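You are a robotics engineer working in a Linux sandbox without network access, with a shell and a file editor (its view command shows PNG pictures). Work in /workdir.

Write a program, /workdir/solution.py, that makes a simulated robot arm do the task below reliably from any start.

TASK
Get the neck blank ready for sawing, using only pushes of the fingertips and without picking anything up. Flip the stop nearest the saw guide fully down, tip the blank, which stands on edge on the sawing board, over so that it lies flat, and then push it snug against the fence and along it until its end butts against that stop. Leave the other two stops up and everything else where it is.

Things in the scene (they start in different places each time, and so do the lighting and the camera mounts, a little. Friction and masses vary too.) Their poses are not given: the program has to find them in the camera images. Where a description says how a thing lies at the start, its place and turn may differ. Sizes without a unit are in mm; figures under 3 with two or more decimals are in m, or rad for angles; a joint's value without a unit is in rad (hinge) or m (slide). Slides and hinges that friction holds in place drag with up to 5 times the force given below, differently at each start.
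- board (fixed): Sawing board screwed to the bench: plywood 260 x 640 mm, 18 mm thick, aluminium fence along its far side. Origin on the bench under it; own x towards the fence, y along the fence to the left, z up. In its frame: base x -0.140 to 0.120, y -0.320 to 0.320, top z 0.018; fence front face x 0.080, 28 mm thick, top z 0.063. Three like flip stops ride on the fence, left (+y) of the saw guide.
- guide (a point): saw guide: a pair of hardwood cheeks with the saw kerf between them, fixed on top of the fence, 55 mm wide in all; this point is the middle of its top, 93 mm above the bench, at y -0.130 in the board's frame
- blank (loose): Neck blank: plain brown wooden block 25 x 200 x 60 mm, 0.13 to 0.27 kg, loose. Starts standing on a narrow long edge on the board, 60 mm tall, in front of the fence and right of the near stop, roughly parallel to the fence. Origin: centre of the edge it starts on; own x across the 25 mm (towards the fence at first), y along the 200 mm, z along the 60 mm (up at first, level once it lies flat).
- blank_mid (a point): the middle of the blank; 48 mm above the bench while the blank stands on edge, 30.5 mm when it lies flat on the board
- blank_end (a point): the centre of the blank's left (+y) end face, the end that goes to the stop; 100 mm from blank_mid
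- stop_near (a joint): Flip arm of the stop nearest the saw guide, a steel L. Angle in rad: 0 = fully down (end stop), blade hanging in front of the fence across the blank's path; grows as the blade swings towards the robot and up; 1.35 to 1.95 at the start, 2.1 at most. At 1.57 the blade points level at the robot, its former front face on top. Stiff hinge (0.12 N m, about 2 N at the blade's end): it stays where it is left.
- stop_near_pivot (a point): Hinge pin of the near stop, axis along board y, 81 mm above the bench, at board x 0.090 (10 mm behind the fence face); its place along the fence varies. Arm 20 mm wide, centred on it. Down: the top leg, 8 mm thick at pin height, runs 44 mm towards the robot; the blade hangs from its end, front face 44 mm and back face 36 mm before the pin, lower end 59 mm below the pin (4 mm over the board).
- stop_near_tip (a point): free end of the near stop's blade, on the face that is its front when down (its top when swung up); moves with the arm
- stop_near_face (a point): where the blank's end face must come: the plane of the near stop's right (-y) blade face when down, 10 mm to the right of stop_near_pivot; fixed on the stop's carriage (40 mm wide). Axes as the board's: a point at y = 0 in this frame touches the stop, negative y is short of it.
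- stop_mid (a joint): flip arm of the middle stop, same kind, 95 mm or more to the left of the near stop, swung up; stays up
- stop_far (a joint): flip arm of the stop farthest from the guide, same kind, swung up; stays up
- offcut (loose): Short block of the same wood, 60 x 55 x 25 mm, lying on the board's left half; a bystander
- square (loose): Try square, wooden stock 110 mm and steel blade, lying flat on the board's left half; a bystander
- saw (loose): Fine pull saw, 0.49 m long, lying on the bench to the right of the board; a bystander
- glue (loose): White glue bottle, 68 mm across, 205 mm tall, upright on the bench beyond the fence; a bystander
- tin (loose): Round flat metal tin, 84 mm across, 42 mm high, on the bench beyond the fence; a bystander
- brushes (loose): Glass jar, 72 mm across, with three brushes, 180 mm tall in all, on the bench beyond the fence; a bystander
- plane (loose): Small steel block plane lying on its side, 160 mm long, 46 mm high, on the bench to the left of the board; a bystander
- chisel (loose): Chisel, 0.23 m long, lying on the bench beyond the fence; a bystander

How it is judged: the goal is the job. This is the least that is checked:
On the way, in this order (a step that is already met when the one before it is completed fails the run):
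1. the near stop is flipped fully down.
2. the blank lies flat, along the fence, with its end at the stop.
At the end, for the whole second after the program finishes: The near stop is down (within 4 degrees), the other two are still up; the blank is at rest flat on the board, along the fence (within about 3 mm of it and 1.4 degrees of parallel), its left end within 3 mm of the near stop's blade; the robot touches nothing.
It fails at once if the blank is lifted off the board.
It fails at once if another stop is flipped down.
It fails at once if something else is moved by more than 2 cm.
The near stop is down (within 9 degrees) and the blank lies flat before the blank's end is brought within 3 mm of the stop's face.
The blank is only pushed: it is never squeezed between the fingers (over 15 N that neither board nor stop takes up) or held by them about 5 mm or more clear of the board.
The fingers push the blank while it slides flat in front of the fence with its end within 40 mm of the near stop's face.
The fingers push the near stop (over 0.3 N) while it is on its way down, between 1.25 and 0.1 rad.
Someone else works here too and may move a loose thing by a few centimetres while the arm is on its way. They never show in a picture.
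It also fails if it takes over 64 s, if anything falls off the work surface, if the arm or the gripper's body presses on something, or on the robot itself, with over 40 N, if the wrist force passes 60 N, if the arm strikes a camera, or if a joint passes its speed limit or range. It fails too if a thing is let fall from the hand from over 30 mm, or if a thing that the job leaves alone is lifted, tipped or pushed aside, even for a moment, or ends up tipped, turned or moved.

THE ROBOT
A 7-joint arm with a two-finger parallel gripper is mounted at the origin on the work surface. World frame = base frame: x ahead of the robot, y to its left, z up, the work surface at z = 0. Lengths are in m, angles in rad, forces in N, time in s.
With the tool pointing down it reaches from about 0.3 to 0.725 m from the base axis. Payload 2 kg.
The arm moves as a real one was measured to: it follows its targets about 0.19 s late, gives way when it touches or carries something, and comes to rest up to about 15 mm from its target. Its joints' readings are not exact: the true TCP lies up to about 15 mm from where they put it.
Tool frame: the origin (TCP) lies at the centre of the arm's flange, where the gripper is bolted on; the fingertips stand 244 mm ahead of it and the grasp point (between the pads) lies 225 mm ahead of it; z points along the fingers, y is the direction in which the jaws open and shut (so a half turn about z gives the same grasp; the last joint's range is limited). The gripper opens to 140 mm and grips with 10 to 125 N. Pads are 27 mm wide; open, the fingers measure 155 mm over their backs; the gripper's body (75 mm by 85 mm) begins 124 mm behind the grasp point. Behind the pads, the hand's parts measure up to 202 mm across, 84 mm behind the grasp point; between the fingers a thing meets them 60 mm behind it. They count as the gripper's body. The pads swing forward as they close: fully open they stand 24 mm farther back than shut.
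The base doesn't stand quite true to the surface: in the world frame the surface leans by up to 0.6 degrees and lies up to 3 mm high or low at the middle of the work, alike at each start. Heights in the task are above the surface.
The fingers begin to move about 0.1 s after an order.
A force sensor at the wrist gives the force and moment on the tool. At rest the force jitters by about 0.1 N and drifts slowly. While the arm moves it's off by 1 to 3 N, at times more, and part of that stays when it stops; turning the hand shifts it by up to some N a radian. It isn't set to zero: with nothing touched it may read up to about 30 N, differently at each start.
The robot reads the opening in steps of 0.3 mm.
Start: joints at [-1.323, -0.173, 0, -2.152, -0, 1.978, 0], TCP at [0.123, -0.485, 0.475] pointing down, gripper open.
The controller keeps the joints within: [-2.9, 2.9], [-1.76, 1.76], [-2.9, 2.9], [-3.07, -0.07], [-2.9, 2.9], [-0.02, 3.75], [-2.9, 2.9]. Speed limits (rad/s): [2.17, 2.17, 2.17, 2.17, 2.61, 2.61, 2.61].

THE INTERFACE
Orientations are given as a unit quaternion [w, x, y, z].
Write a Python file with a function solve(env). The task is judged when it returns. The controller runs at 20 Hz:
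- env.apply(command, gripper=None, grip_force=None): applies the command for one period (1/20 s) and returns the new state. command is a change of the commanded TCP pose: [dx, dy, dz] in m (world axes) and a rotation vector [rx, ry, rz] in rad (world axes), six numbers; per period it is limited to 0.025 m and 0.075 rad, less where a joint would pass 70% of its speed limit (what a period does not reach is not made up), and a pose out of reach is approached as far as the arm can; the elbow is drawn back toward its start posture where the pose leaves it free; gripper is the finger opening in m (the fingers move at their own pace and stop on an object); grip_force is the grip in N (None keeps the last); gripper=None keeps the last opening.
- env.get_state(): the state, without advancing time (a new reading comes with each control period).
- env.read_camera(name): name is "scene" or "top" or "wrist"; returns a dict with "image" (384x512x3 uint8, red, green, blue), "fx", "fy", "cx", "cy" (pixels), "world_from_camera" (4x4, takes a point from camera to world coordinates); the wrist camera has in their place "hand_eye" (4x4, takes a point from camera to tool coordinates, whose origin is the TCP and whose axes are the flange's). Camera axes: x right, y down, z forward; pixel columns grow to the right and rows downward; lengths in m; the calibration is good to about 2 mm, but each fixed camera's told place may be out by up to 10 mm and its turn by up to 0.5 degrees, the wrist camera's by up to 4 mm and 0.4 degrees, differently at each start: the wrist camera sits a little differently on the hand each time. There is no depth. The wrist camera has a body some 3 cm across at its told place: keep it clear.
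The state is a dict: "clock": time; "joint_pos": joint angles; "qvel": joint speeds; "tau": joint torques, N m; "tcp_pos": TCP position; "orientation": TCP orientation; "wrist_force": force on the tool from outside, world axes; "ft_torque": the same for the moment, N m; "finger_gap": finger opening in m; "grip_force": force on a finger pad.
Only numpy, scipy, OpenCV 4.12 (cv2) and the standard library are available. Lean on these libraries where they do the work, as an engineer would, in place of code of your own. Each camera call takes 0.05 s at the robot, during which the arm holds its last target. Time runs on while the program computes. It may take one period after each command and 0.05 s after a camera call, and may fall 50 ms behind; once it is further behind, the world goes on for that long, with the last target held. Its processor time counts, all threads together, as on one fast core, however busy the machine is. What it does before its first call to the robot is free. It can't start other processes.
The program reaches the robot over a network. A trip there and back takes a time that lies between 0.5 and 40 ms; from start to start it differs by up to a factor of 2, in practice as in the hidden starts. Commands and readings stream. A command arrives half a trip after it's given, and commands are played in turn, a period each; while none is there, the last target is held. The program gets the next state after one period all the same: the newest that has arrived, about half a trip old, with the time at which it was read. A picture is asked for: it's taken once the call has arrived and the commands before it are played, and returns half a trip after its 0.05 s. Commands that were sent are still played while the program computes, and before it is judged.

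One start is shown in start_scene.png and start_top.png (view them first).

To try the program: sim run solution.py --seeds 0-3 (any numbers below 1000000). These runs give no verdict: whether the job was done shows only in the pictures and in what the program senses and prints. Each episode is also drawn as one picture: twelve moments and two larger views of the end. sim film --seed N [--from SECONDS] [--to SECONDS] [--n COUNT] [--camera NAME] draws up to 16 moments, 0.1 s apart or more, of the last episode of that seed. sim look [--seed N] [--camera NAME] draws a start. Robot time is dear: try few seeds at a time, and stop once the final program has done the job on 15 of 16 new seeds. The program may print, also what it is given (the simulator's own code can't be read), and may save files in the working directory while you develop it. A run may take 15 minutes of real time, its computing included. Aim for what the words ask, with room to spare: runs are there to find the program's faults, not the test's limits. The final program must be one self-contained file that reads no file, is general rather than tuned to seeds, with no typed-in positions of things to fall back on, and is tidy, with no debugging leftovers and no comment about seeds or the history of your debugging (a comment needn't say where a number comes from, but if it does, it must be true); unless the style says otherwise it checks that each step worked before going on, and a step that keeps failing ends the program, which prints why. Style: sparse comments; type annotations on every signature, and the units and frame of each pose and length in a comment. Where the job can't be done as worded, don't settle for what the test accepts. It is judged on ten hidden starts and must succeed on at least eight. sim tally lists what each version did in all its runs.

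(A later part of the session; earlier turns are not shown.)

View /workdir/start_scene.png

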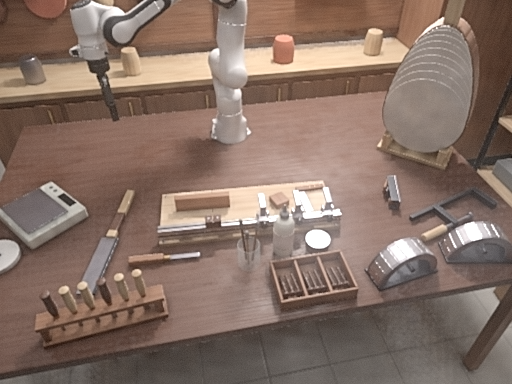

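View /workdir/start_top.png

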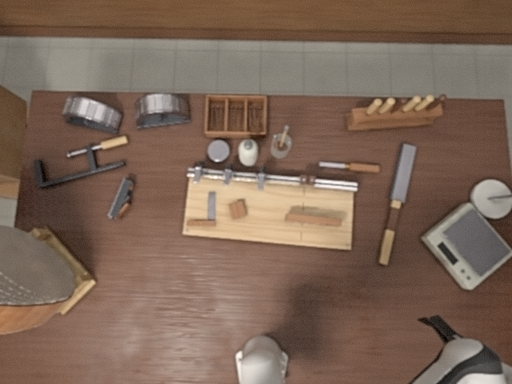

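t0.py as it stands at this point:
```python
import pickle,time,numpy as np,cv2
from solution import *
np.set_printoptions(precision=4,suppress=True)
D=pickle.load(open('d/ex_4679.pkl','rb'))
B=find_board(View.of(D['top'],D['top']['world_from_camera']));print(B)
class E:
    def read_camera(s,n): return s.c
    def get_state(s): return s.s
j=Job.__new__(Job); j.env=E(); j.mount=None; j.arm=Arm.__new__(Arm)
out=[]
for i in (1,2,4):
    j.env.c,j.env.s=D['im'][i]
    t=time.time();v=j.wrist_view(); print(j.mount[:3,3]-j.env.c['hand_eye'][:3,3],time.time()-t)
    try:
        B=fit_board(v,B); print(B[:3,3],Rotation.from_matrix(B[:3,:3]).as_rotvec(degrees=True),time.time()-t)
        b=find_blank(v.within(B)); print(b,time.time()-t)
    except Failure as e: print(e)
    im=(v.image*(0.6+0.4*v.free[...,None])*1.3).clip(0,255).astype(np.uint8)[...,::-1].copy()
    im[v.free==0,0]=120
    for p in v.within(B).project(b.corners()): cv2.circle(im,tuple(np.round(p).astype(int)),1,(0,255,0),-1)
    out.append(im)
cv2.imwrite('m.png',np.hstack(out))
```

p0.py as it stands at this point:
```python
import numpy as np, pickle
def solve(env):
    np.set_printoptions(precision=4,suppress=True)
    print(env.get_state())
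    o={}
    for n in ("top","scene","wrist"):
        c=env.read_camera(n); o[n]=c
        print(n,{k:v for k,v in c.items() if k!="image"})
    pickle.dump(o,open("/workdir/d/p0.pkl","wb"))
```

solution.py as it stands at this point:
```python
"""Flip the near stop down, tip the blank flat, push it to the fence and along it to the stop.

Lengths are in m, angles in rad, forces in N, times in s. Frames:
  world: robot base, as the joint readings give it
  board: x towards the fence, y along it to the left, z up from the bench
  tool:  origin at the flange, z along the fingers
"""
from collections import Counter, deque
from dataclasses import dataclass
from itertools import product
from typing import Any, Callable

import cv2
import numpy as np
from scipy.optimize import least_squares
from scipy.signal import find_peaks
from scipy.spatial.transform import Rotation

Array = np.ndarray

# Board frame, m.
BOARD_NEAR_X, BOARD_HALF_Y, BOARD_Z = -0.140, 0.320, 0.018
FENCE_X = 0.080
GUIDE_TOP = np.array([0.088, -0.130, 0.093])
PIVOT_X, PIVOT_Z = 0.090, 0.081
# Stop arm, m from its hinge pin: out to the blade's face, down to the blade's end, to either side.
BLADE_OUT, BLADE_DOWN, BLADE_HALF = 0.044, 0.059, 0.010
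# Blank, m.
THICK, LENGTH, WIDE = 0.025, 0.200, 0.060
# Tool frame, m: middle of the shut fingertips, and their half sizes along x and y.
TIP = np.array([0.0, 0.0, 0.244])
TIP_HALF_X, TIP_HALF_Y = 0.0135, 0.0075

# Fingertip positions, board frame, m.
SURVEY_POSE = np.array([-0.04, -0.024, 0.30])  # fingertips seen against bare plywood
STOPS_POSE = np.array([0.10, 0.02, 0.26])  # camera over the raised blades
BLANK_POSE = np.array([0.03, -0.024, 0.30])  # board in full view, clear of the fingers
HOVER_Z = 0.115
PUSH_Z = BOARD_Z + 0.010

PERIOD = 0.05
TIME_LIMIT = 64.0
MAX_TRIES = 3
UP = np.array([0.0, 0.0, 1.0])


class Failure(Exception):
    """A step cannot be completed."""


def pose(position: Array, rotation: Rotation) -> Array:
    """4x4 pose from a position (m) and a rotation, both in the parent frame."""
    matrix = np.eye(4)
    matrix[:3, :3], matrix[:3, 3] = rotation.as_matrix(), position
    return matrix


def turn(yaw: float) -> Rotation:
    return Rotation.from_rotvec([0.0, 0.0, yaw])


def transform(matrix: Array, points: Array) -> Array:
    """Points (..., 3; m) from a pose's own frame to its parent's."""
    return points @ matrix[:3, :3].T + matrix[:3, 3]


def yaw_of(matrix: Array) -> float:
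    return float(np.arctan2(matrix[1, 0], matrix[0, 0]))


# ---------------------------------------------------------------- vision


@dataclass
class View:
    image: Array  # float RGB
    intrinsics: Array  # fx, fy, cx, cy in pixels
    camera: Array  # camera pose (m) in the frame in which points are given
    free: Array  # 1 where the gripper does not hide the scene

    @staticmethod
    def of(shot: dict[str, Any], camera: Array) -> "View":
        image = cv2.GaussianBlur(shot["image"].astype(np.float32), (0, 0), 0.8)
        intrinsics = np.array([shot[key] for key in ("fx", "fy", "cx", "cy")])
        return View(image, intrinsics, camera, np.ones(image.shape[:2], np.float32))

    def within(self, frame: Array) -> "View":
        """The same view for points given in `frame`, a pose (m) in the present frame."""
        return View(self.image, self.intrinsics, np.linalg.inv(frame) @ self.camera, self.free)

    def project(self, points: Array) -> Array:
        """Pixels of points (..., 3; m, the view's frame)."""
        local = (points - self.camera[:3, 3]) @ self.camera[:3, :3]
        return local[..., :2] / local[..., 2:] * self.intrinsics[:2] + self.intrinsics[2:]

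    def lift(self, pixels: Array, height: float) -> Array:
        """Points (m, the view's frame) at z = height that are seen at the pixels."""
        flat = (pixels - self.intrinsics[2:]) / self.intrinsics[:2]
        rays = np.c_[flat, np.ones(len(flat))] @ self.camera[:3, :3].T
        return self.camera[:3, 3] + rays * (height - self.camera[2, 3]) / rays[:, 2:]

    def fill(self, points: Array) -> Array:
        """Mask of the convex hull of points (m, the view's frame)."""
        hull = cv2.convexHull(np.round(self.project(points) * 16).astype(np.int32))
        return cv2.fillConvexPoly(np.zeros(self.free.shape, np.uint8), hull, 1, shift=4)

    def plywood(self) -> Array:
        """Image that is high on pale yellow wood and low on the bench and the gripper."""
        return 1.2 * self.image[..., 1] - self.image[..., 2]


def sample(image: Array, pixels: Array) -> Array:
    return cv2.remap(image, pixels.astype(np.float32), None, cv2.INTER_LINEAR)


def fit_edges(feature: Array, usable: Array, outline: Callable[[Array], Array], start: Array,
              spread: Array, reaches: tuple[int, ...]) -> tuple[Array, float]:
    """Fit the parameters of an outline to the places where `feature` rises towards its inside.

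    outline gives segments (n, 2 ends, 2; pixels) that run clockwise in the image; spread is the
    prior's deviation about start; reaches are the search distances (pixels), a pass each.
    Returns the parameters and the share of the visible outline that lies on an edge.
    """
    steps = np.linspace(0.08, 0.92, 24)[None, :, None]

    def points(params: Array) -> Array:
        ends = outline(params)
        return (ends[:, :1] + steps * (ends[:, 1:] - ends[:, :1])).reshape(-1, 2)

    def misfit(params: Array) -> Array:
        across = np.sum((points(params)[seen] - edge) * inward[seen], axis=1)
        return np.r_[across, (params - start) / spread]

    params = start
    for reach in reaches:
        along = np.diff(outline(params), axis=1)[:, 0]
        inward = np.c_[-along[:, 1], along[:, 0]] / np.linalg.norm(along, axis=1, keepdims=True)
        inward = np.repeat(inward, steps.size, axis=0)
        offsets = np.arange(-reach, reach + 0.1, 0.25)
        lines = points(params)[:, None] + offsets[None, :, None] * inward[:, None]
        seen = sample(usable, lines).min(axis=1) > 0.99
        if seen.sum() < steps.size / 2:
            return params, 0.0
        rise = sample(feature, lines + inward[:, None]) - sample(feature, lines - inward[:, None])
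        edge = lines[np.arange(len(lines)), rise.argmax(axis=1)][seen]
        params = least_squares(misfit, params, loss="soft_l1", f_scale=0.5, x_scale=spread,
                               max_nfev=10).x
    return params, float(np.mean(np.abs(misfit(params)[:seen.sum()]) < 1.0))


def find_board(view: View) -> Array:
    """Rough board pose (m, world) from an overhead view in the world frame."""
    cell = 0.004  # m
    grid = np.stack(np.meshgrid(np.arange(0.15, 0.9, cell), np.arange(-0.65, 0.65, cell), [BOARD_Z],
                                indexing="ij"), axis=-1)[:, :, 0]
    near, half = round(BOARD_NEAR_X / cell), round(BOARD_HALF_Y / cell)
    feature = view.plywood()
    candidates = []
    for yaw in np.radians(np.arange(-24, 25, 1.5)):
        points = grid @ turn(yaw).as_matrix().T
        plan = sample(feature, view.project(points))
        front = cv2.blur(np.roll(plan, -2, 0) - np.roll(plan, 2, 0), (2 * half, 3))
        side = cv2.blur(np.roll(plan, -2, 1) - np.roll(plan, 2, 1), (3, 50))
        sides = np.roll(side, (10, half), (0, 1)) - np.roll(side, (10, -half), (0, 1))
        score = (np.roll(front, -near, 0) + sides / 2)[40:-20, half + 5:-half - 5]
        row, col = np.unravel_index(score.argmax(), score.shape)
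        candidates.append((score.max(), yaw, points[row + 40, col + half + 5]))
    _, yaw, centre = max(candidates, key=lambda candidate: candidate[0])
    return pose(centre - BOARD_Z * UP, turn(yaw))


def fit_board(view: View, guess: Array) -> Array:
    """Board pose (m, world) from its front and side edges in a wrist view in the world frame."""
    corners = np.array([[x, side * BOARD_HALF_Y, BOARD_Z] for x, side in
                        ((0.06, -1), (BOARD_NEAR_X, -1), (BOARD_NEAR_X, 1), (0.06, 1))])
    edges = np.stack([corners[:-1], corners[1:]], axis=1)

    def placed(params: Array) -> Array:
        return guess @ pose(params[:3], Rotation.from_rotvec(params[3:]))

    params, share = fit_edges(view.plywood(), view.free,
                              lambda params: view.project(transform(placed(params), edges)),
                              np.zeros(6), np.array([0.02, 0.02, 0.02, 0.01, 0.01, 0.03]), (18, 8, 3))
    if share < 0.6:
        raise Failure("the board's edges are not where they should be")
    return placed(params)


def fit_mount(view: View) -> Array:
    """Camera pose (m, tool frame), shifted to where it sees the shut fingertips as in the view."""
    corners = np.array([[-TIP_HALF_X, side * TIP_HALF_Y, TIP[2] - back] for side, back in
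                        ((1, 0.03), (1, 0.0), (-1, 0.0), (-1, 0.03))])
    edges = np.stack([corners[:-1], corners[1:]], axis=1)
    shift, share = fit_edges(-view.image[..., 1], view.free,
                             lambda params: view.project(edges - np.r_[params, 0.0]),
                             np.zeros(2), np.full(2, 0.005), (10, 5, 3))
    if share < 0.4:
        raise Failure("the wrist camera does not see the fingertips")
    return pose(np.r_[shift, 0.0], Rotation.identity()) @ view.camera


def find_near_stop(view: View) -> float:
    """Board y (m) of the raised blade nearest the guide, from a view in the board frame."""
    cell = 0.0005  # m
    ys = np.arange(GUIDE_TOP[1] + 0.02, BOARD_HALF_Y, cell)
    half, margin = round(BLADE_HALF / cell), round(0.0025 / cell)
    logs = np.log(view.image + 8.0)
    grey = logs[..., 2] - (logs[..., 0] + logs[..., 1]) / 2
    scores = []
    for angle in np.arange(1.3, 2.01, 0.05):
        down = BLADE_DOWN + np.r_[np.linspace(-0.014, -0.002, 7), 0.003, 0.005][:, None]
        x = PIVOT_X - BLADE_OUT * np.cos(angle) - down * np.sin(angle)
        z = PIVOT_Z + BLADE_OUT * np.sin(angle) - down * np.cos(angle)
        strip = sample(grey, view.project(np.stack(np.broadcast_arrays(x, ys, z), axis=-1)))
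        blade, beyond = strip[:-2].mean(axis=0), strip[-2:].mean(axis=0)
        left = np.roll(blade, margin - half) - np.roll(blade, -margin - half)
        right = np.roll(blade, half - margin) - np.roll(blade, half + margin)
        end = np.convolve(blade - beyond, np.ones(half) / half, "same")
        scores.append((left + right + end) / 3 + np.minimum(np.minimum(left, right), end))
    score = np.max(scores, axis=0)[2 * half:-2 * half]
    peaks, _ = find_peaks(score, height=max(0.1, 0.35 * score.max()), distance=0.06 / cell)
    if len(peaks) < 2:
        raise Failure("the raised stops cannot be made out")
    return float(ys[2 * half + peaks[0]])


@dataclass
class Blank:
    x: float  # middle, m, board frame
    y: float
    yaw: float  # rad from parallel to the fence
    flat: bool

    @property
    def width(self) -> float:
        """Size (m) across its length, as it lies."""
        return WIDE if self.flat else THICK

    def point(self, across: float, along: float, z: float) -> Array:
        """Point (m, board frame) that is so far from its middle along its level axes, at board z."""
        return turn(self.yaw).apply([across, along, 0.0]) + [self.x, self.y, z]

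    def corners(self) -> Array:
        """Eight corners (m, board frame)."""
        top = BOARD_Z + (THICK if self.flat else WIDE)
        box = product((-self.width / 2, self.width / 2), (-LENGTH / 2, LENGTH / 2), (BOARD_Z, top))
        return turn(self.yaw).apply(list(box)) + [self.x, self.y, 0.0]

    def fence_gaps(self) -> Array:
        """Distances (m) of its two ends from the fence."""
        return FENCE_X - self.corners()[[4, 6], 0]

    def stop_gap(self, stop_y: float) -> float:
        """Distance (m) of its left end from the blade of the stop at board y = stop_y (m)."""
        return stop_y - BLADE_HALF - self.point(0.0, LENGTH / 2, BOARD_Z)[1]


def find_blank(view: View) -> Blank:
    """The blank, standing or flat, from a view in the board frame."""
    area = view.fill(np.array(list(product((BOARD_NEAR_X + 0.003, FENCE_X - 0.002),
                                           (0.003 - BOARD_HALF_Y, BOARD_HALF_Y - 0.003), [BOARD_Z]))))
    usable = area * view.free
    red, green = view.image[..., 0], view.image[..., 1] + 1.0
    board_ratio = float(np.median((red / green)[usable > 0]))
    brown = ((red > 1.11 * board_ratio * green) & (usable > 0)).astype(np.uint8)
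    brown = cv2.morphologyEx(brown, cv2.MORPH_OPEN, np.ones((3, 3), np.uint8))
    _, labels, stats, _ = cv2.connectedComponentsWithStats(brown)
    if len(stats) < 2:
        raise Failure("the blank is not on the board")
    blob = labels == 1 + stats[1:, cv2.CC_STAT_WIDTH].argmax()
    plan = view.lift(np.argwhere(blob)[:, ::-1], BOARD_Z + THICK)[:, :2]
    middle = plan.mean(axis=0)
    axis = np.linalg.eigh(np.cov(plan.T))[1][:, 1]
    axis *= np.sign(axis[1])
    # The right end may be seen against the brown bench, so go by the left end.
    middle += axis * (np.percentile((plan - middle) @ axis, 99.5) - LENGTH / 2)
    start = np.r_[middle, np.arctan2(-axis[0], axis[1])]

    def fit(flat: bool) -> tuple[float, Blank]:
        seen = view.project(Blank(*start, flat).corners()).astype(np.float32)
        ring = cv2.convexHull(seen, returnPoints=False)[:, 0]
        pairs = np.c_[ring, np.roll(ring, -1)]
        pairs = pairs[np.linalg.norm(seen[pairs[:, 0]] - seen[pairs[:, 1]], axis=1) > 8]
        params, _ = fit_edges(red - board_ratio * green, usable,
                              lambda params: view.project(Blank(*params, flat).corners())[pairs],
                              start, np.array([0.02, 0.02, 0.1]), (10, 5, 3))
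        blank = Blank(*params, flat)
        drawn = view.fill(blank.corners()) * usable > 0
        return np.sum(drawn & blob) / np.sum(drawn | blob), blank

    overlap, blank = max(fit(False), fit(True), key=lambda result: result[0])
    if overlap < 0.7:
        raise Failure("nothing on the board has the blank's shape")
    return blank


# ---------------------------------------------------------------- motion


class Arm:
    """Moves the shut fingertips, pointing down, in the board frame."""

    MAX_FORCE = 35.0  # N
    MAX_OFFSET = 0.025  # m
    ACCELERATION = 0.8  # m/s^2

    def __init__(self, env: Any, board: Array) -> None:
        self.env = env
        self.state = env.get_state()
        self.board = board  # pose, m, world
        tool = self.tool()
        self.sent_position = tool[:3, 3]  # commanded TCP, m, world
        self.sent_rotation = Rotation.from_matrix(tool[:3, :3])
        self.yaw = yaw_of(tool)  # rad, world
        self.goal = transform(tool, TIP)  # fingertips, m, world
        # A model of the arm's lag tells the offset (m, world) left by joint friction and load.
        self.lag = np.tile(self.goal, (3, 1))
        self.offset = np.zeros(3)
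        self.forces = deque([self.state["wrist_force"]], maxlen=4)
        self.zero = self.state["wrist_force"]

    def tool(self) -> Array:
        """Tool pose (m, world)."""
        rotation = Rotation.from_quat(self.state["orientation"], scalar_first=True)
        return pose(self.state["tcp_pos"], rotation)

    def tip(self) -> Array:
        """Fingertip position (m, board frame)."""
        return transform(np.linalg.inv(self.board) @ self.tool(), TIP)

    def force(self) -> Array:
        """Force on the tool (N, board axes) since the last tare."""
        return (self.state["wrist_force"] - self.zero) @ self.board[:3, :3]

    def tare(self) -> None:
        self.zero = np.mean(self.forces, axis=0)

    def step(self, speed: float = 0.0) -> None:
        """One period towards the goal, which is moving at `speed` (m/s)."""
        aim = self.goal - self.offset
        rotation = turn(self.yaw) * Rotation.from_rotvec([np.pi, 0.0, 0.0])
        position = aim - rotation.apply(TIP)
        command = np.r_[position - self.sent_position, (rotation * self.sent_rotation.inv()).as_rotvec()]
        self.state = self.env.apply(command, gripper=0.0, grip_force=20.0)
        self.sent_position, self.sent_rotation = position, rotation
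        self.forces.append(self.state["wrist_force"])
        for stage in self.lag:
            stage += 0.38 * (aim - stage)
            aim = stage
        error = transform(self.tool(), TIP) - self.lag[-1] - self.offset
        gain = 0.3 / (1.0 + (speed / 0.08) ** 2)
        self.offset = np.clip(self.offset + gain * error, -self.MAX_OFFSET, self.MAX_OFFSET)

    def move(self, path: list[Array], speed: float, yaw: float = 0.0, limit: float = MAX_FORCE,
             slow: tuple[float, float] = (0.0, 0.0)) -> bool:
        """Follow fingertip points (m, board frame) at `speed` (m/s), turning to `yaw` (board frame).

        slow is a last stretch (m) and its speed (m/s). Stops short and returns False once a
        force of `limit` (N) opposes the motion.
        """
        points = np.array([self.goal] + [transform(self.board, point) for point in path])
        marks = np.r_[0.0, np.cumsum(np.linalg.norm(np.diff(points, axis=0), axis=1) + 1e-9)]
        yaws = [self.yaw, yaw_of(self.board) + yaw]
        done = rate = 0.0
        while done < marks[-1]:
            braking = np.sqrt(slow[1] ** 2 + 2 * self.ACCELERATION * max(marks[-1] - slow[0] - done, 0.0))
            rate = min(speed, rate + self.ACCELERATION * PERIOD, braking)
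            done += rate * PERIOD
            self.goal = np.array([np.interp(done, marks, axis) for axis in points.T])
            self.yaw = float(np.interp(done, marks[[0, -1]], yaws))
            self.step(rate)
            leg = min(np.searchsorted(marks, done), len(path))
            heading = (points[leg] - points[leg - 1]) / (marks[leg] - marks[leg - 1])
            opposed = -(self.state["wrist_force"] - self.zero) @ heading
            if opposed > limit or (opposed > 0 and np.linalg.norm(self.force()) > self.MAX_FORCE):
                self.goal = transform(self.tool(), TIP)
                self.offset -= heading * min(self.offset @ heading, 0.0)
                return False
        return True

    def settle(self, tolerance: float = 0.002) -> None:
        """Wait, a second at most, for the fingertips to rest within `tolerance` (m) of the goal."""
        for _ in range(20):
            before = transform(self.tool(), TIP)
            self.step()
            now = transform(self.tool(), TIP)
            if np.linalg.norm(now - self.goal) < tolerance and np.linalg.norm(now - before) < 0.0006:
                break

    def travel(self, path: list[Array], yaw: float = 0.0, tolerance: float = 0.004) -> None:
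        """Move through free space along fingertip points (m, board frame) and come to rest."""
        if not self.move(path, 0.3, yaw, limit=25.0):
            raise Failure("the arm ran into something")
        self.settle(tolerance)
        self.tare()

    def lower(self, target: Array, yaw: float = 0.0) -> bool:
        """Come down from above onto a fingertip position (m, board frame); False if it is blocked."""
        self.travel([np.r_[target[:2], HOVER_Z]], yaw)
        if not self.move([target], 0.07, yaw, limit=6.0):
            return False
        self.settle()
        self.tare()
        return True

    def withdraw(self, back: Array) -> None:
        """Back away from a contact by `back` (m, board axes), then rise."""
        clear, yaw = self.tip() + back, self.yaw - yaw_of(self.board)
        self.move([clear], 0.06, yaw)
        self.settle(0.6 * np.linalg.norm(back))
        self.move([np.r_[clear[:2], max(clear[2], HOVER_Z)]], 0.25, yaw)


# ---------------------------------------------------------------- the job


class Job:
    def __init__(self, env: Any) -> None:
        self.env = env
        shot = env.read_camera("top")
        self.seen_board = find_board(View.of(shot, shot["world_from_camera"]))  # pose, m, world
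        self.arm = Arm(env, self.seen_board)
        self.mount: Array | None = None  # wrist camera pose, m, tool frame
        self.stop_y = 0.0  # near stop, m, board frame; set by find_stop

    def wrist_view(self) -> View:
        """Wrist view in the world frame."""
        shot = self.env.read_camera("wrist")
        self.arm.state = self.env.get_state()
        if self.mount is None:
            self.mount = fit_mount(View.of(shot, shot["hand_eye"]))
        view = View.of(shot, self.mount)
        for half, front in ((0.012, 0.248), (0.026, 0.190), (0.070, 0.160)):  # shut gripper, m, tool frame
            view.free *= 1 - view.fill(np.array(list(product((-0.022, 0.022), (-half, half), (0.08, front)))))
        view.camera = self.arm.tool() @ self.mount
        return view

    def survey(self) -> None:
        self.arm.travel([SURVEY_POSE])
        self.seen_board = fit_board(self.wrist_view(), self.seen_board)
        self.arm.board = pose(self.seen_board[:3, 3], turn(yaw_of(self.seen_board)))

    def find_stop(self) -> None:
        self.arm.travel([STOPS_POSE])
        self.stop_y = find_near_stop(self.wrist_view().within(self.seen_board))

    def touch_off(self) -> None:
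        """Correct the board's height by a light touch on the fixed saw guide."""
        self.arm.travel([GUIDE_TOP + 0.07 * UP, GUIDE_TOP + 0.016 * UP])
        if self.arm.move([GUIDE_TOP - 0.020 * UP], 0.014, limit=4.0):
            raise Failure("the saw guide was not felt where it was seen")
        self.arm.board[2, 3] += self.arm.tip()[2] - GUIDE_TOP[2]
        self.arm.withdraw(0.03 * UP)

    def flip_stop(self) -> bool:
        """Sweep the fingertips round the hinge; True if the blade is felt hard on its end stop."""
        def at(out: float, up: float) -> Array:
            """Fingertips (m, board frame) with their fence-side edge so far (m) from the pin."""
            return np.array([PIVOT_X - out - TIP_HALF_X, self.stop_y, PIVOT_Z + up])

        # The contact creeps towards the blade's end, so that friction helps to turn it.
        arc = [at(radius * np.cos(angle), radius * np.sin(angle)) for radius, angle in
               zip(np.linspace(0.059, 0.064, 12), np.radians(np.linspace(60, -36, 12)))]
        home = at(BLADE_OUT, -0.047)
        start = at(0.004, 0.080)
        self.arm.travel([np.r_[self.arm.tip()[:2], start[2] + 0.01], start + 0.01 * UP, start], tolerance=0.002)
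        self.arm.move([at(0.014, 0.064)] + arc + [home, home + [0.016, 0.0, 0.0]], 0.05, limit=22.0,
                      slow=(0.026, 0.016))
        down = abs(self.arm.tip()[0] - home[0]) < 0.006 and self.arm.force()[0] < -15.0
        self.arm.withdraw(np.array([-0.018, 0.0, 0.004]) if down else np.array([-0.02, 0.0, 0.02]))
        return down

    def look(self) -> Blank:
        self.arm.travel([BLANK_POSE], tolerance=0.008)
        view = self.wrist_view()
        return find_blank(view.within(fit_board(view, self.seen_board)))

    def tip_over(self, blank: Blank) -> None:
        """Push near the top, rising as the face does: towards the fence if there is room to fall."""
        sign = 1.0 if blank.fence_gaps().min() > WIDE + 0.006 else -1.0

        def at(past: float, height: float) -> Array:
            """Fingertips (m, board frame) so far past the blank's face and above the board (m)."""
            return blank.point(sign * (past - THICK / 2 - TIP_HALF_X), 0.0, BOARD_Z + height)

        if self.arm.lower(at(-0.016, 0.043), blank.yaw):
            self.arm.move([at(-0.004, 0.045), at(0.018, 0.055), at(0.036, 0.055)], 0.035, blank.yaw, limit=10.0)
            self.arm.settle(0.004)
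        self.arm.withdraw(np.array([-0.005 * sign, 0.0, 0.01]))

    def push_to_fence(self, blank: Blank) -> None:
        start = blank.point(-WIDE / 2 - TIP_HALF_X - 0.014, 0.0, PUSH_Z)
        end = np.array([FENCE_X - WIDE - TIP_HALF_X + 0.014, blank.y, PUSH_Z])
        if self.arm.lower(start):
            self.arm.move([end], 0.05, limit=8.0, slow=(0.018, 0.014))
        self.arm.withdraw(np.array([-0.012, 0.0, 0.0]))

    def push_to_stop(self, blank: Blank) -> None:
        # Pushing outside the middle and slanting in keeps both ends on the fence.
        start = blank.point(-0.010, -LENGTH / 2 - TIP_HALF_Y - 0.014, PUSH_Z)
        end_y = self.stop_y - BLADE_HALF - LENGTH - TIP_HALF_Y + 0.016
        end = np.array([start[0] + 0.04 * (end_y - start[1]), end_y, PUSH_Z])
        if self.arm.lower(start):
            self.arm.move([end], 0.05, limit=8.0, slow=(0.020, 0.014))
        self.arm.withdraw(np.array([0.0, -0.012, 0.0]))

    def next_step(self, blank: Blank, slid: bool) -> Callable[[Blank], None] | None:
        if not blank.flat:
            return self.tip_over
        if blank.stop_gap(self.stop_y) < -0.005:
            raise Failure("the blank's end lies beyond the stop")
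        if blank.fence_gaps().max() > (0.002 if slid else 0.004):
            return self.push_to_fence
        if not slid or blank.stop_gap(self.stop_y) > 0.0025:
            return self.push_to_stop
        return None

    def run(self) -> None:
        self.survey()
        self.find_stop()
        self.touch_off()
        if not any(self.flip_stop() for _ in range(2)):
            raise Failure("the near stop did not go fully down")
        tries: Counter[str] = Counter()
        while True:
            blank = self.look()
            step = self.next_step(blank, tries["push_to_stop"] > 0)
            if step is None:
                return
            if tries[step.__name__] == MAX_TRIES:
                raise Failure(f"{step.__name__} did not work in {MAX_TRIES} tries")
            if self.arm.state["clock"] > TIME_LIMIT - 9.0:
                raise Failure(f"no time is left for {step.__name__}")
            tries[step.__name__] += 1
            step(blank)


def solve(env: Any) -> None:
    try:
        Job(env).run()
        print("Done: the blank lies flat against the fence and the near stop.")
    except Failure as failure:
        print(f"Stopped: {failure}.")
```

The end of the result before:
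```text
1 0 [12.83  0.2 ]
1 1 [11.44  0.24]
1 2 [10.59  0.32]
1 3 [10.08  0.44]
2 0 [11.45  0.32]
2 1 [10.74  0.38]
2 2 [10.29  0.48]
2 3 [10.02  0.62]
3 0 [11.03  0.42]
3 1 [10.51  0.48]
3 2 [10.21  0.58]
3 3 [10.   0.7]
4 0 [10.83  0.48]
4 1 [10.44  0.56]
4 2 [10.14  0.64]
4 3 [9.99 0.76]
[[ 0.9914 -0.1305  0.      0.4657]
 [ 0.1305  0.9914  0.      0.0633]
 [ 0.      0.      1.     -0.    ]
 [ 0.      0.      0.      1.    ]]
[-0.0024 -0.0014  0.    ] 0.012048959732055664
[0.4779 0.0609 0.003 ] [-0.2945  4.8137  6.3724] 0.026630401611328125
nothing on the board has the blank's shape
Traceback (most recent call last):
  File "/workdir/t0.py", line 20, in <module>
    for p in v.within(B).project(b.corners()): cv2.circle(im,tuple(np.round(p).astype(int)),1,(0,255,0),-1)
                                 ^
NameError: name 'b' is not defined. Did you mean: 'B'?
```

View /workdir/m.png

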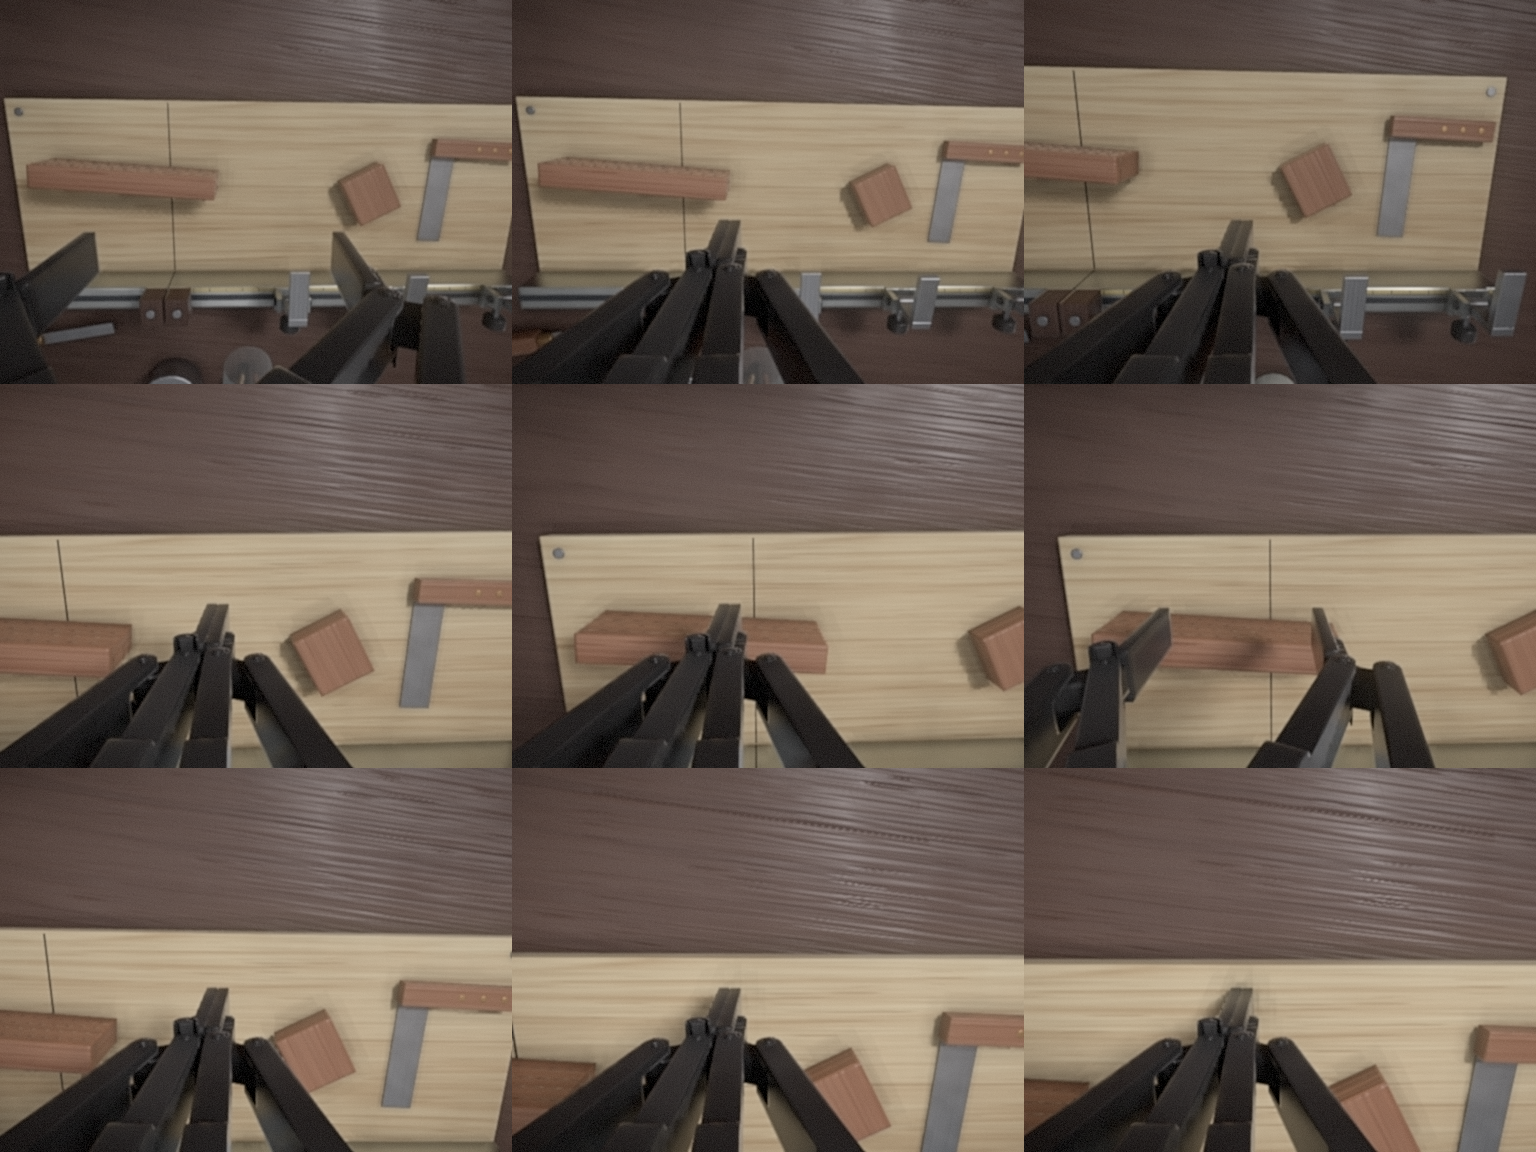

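```bash
cd /workdir; cat > t1.py <<'E'
exec(open('t0.py').read().split('out=[]')[0])
out=[]
for i in (1,2,4,3):
    j.env.c,j.env.s=D['im'][i]
    v=j.wrist_view().within(B)
    X,Y=np.meshgrid(np.arange(-0.17,0.14,0.001),np.arange(-0.37,0.37,0.001),indexing='ij')
    uv=v.project(np.stack([X,Y,0*X+0.018],-1)); r=sample(v.image,uv)[...,::-1]*1.3; r[sample(v.free,uv)<.5,0]=120
    r=r.clip(0,255).astype(np.uint8); r[30,::4]=r[250,::4]=r[::4,50]=r[::4,690]=r[::4,240]=(0,255,0); out.append(r)
    f=v.plywood()
    for u in range(30,500,45):
        col=f[:200,u-3:u+4].mean(1); g=col[2:]-col[:-2]; k=g.argmax(); k=k+1+0.5*(g[k-1]-g[k+1])/(g[k-1]-2*g[k]+g[k+1])
        print(np.round(v.lift(np.array([[u,k]]),0.018)[0,:2]*1000,1),end='')
    print()
cv2.imwrite('m.png',np.vstack([np.hstack(out[:2]),np.hstack(out[2:])]))
E
python3 t1.py
```

View /workdir/m.png

```text
[[ 0.9914 -0.1305  0.      0.4657]
 [ 0.1305  0.9914  0.      0.0633]
 [ 0.      0.      1.     -0.    ]
 [ 0.      0.      0.      1.    ]]
[-132.8 -320.2][-131.7 -266.9][-130.7 -213.4][-129.7 -159.6][-128.5 -105.5][-127.4  -51.2][-126.3    3.4][-125.3   58.3][-124.1  113.5][-123.1  168.9][-122.   224.6]
[-128.5 -173.7][-127.6 -128.1][-126.8  -82.4][-125.8  -36.4][-124.8    9.8][-124.    56.2][-123.2  102.8][-122.1  149.6][-121.1  196.7][-120.2  244. ][-119.4  291.5]
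[-133.6 -345.6][-133.6 -304.6][-133.1 -263.7][-132.9 -222.7][-132.3 -181.6][-131.8 -140.5][-131.4  -99.3][-131.  -58.][-130.2  -16.7][-130.1   24.7][-129.3   66.1]
[-129.1 -177.6][-128.6 -136.8][-128.2  -96. ][-127.6  -55.1][-127.1  -14.1][-126.6   26.9][-126.    68.1][-125.6  109.3][-125.   150.6][-124.6  191.9][-124.3  233.3]
```

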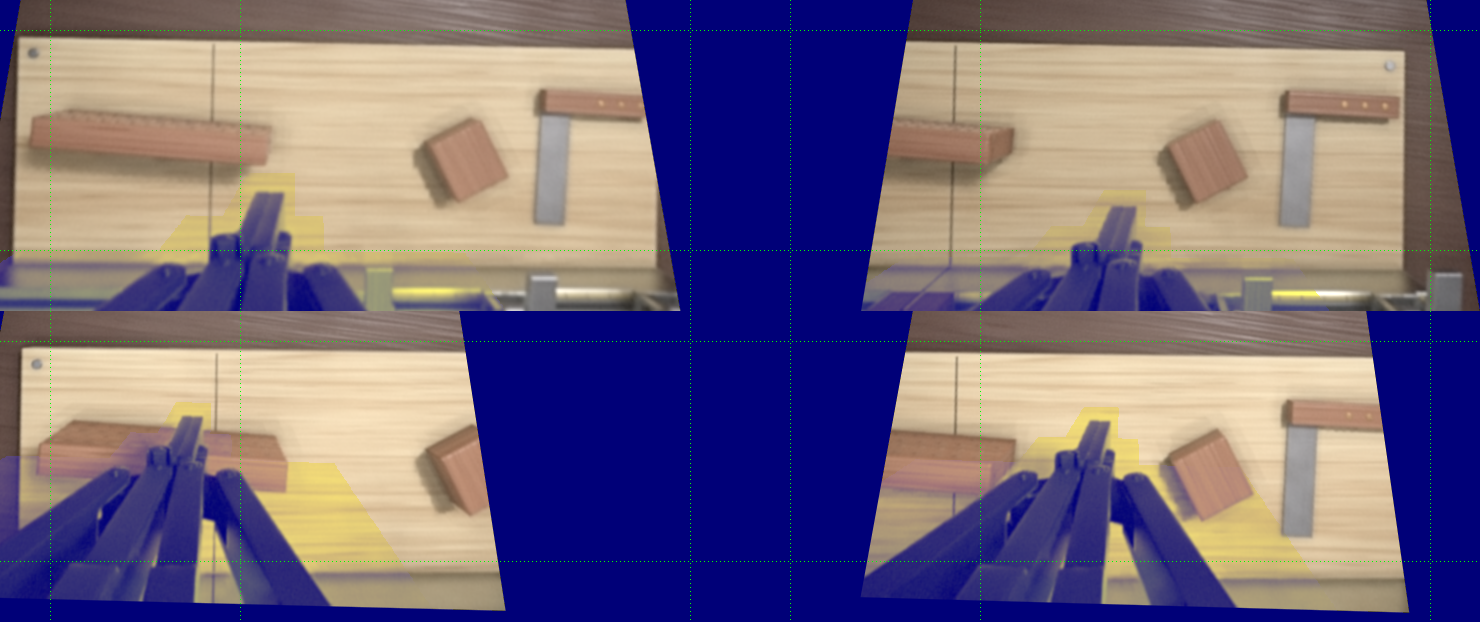

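```bash
cd /workdir; cat > t2.py <<'E'
exec(open('t0.py').read().split('out=[]')[0])
def fk(q):
    a=[0,0,0,.0825,-.0825,0,.088];d=[.333,0,.316,0,.384,0,0];al=np.array([0,-1,1,1,-1,1,1])*np.pi/2
    T=np.eye(4)
    for i in range(7):
        ca,sa,c,s=np.cos(al[i]),np.sin(al[i]),np.cos(q[i]),np.sin(q[i])
        T=T@np.array([[c,-s,0,a[i]],[s*ca,c*ca,-sa,-d[i]*sa],[s*sa,c*sa,ca,d[i]*ca],[0,0,0,1]])
    T[:3,3]+=T[:3,2]*.107
    return T
B=B@pose([0.014,-0.03,0],turn(-0.015))
obs=[]
for i in range(9):
    j.env.c,j.env.s=D['im'][[1,0,2,3,4,5,6,7,8][i]]
    v=j.wrist_view().within(B); q=j.env.s['joint_pos']
    if i==0: print(np.linalg.inv(fk(q))@j.arm.tool())
    f=v.plywood(); g=v.image[...,1]
    for ax,val,rng,sg in ((0,-.14,np.arange(-.31,.31,.01),1),(1,-.32,np.arange(-.13,-.09,.005),1),(1,.32,np.arange(-.13,.05,.01),-1),(1,-.13,np.r_[np.arange(-.125,-.08,.005),np.arange(0.01,.07,.005)],0)):
        e=[]
        for r in rng:
            o=np.arange(-.012,.012,.0002); P=np.zeros((len(o),3));P[:,2]=.018;P[:,ax]=val+o;P[:,1-ax]=r
            uv=v.project(P)[None]
            if sample(v.free,uv).min()<.99 or (i in(1,5) and uv[...,1].max()>220): continue
            p=sample(f if sg else g,uv)[0]; p=cv2.GaussianBlur(p[None],(0,0),3)[0]
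            k=(sg*np.gradient(p)).argmax() if sg else p.argmin()
            obs.append((i,ax,val,uv[0,k])); e.append(o[k])
        if e: print(i,ax,val,np.round(np.median(e)*1000,1),end=' | ')
    print()
Q=[D['im'][k][1]['joint_pos'] for k in [1,0,2,3,4,5,6,7,8]]
I=np.array([o[0] for o in obs]);AX=np.array([o[1] for o in obs]);V=np.array([o[2] for o in obs]);UV=np.array([o[3] for o in obs])
def res(p):
    Bn=B@pose(p[:3],Rotation.from_rotvec(p[3:6]));H=j.mount@pose(p[6:9],Rotation.from_rotvec(p[9:12]));r=np.zeros(len(I))
    for i in range(9):
        v.camera=np.linalg.inv(Bn)@fk(Q[i]+p[12:])@H; m=I==i
        r[m]=v.lift(UV[m],.018)[np.arange(m.sum()),AX[m]]-V[m]
    return np.r_[r*1000,p/np.r_[[.02]*3,.006,.006,.05,[.003]*3,[.004]*3,[.006]*7]*.5]
s=least_squares(res,np.zeros(19),loss='soft_l1',f_scale=.5); print(s.x); r=res(s.x)[:len(I)]
for i in range(9): print(i,[(val,np.round(np.median(r[(I==i)&(V==val)]),1),np.round(np.std(r[(I==i)&(V==val)]),1)) for val in np.unique(V[I==i])].__repr__().replace('np.float64',''))
E
python3 t2.py
```

```text
[[ 0.9914 -0.1305  0.      0.4657]
 [ 0.1305  0.9914  0.      0.0633]
 [ 0.      0.      1.     -0.    ]
 [ 0.      0.      0.      1.    ]]
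[[ 1.  0.  0.  0.]
 [-0.  1. -0. -0.]
 [-0.  0.  1. -0.]
 [ 0.  0.  0.  1.]]
0 0 -0.14 -1.1 | 0 1 -0.32 -4.6 | 0 1 -0.13 0.8 | 
1 0 -0.14 -1.5 | 1 1 -0.32 -4.8 | 1 1 -0.13 0.6 | 
2 0 -0.14 0.7 | 2 1 0.32 2.8 | 2 1 -0.13 1.6 | 
3 0 -0.14 -1.4 | 3 1 -0.13 4.2 | 
4 0 -0.14 -4.2 | 4 1 -0.32 -1.0 | 4 1 -0.13 4.2 | 
5 0 -0.14 -4.2 | 5 1 -0.32 -0.8 | 5 1 -0.13 4.4 | 
6 0 -0.14 -1.8 | 6 1 0.32 7.5 | 6 1 -0.13 4.6 | 
7 0 -0.14 -4.0 | 
8 0 -0.14 -4.4 | 
[-0.013  -0.0124 -0.0029 -0.0153  0.0104  0.0035 -0.0229  0.0002  0.0019
  0.0097 -0.0139 -0.0037  0.0004  0.0059  0.0061  0.0046  0.021  -0.0216
 -0.0078]
0 [((-0.32), (-0.6), (0.1)), ((-0.14), (-0.1), (0.1)), ((-0.13), (-0.0), (0.1))]
1 [((-0.32), (0.1), (0.1)), ((-0.14), (-0.1), (0.3)), ((-0.13), (0.3), (0.1))]
2 [((-0.14), (0.3), (0.2)), ((-0.13), (-0.2), (0.4)), ((0.32), (0.3), (0.3))]
3 [((-0.14), (0.0), (0.1)), ((-0.13), (0.0), (0.1))]
4 [((-0.32), (0.0), (0.1)), ((-0.14), (0.0), (0.2)), ((-0.13), (-0.2), (0.1))]
5 [((-0.32), (0.0), (0.1)), ((-0.14), (0.1), (0.2)), ((-0.13), (0.0), (0.1))]
6 [((-0.14), (0.1), (0.3)), ((-0.13), (0.4), (0.1)), ((0.32), (-0.6), (0.1))]
7 [((-0.14), (-0.7), (1.1))]
8 [((-0.14), (-0.6), (1.4))]
```

```bash
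cd /workdir; python3 - <<'E'
s=open('solution.py').read()
def rep(a,b):
    global s
    assert s.count(a)==1,a
    s=s.replace(a,b)
rep("""        seen = sample(usable, lines).min(axis=1) > 0.99
        if seen.sum() < steps.size / 2:
            return params, 0.0
        rise = sample(feature, lines + inward[:, None]) - sample(feature, lines - inward[:, None])
        edge = lines[np.arange(len(lines)), rise.argmax(axis=1)][seen]
""","""        inner, outer = lines + inward[:, None], lines - inward[:, None]
        valid = sample(usable, inner) * sample(usable, outer) > 0.99
        seen = valid[:, np.abs(offsets) <= 2].all(axis=1)
        if seen.sum() < steps.size / 2:
            return params, 0.0
        rise = (sample(feature, inner) - sample(feature, outer)) * valid
        edge = lines[np.arange(len(lines)), rise.argmax(axis=1)][seen]
""")
rep("(18, 8, 3))","(32, 12, 5, 3))")
rep("[-0.04, -0.024, 0.30])","[-0.05, -0.024, 0.36])")
rep("stage += 0.38 *","stage += 0.6 *")
rep("""        for stage in self.lag:
            stage += 0.6 * (aim - stage)
            aim = stage
""","""        self.lag += 0.8 * (np.vstack([aim, self.lag[:-1]]) - self.lag)
""")
rep("np.tile(self.goal, (3, 1))","np.tile(self.goal, (5, 1))")
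rep("""        self.arm.travel([SURVEY_POSE])
        self.seen_board = fit_board(self.wrist_view(), self.seen_board)
        self.arm.board = pose(self.seen_board[:3, 3], turn(yaw_of(self.seen_board)))
""","""        for place in (SURVEY_POSE, BLANK_POSE):
            self.arm.travel([place], tolerance=0.008)
            self.seen_board = fit_board(self.wrist_view(), self.seen_board)
            self.arm.board = pose(self.seen_board[:3, 3], turn(yaw_of(self.seen_board)))
""")
rep("slow=(0.018, 0.014)","slow=(0.022, 0.016)")
rep("slow=(0.020, 0.014)","slow=(0.024, 0.016)")
open('solution.py','w').write(s)
E
cat > dbg_tail.py <<'E'

import pickle, os
class Rec:
    def __init__(s,env): s.e=env; s.D={'im':[],'log':[],'ev':[]}; s.job=None
    def apply(s,*a,**k):
        st=s.e.apply(*a,**k); A=s.job.arm
        s.D['log'].append((st['clock'],A.goal.copy(),A.offset.copy(),A.board.copy(),A.zero.copy(),st)); return st
    def get_state(s): return s.e.get_state()
    def read_camera(s,n):
        c=s.e.read_camera(n); s.D['im'].append((n,c,s.e.get_state())); return c
_solve=solve
def solve(env):
    np.set_printoptions(precision=1,suppress=True,linewidth=160)
    r=Rec(env); T=lambda:'%.1f'%env.get_state()['clock']
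    g=globals()
    def wrap(o,n,f):
        old=g[n] if o is None else getattr(o,n)
        def w(*a,**k):
            x=old(*a,**k); f(x,*a,**k); return x
        w.__name__=n
        if o is None: g[n]=w
        else: setattr(o,n,w)
    wrap(Job,'__init__',lambda x,j,e:setattr(r,'job',j))
    wrap(None,'fit_board',lambda x,v,gs:print(T(),'board',x[:3,3]*1000,np.round(Rotation.from_matrix(x[:3,:3]).as_euler('xyz',degrees=True),2).tolist()) if float(T())<9 else None)
    wrap(None,'fit_mount',lambda x,v:print(T(),'mount',(x-v.camera)[:3,3]*1000))
    wrap(None,'find_near_stop',lambda x,v:print(T(),'stop %.1f'%(x*1000)))
    wrap(None,'find_blank',lambda b,v:print(T(),'blank %.1f %.1f yaw %.2f flat %d'%(b.x*1e3,b.y*1e3,np.degrees(b.yaw),b.flat),'gaps',b.fence_gaps()*1e3,'%.1f'%(b.stop_gap(r.job.stop_y)*1e3)))
    wrap(Arm,'move',lambda x,A,p,*a,**k:None if x else print(T(),'  contact',A.tip()*1000,A.force()))
    try: _solve(r)
    finally:
        r.D['top']=env.read_camera('top')
        pickle.dump(r.D,open('/workdir/d/run_%03d.pkl'%len([f for f in os.listdir('/workdir/d') if f.startswith('run_')]) + '%d'%(abs(r.job.seen_board[0,3])*1e4),'wb'))
E
cat solution.py dbg_tail.py > dbg.py
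python3 - <<'E'
import pickle,numpy as np
D=pickle.load(open('/workdir/d/ex_4679.pkl','rb'))
p=np.array([l[0] for l in D['log']]);m=np.array([l[2]['tcp_pos'] for l in D['log']]);n=len(p)-95
for st,a in ((5,.8),(5,.85),(5,.9),(4,.7),(4,.75),(5,.75)):
    L=np.tile(p[0],(st,1));y=[]
    for x in p: L+=a*(np.vstack([x,L[:-1]])-L); y.append(L[-1].copy())
    print(st,a,np.std((m-y)[:n],0)*1000)
E
sed -i 's/^out=\[\]/B=B@pose([0.0,-0.0,0],turn(0));out=[]/' t0.py; python3 t0.py
```

View /workdir/m.png

```text
5 0.8 [6.61530926 5.26389949 1.93991622]
5 0.85 [6.15790711 3.86677528 1.70205468]
5 0.9 [5.86081849 2.92379177 1.60290362]
4 0.7 [5.93780577 3.41412132 1.65041634]
4 0.75 [5.67792556 2.72224043 1.62223163]
5 0.75 [7.25971897 7.0135674  2.31560674]
[[ 0.9914 -0.1305  0.      0.4657]
 [ 0.1305  0.9914  0.      0.0633]
 [ 0.      0.      1.     -0.    ]
 [ 0.      0.      0.      1.    ]]
[-0.0024 -0.0014  0.    ] 0.012917757034301758
[0.4832 0.0309 0.0015] [-0.0113 -0.2204  6.3288] 0.030994176864624023
Blank(x=np.float64(-0.05001341389073648), y=np.float64(-0.16695235969963682), yaw=np.float64(-0.06677289624412287), flat=False) 0.06470537185668945
[-0.0024 -0.0014  0.    ] 0.003334522247314453
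[0.4843 0.0362 0.0045] [-0.0053 -1.0409  6.3762] 0.02200460433959961
Blank(x=np.float64(-0.04513388354136171), y=np.float64(-0.1674802160665396), yaw=np.float64(-0.007925425806888294), flat=False) 0.04688119888305664
[-0.0024 -0.0014  0.    ] 0.0014743804931640625
[0.4789 0.0359 0.0038] [-0.0012 -0.8627  6.8675] 0.016453027725219727
Blank(x=np.float64(-0.05212259898274652), y=np.float64(-0.27830070721248773), yaw=np.float64(0.011322539614481293), flat=False) 0.04596519470214844
```

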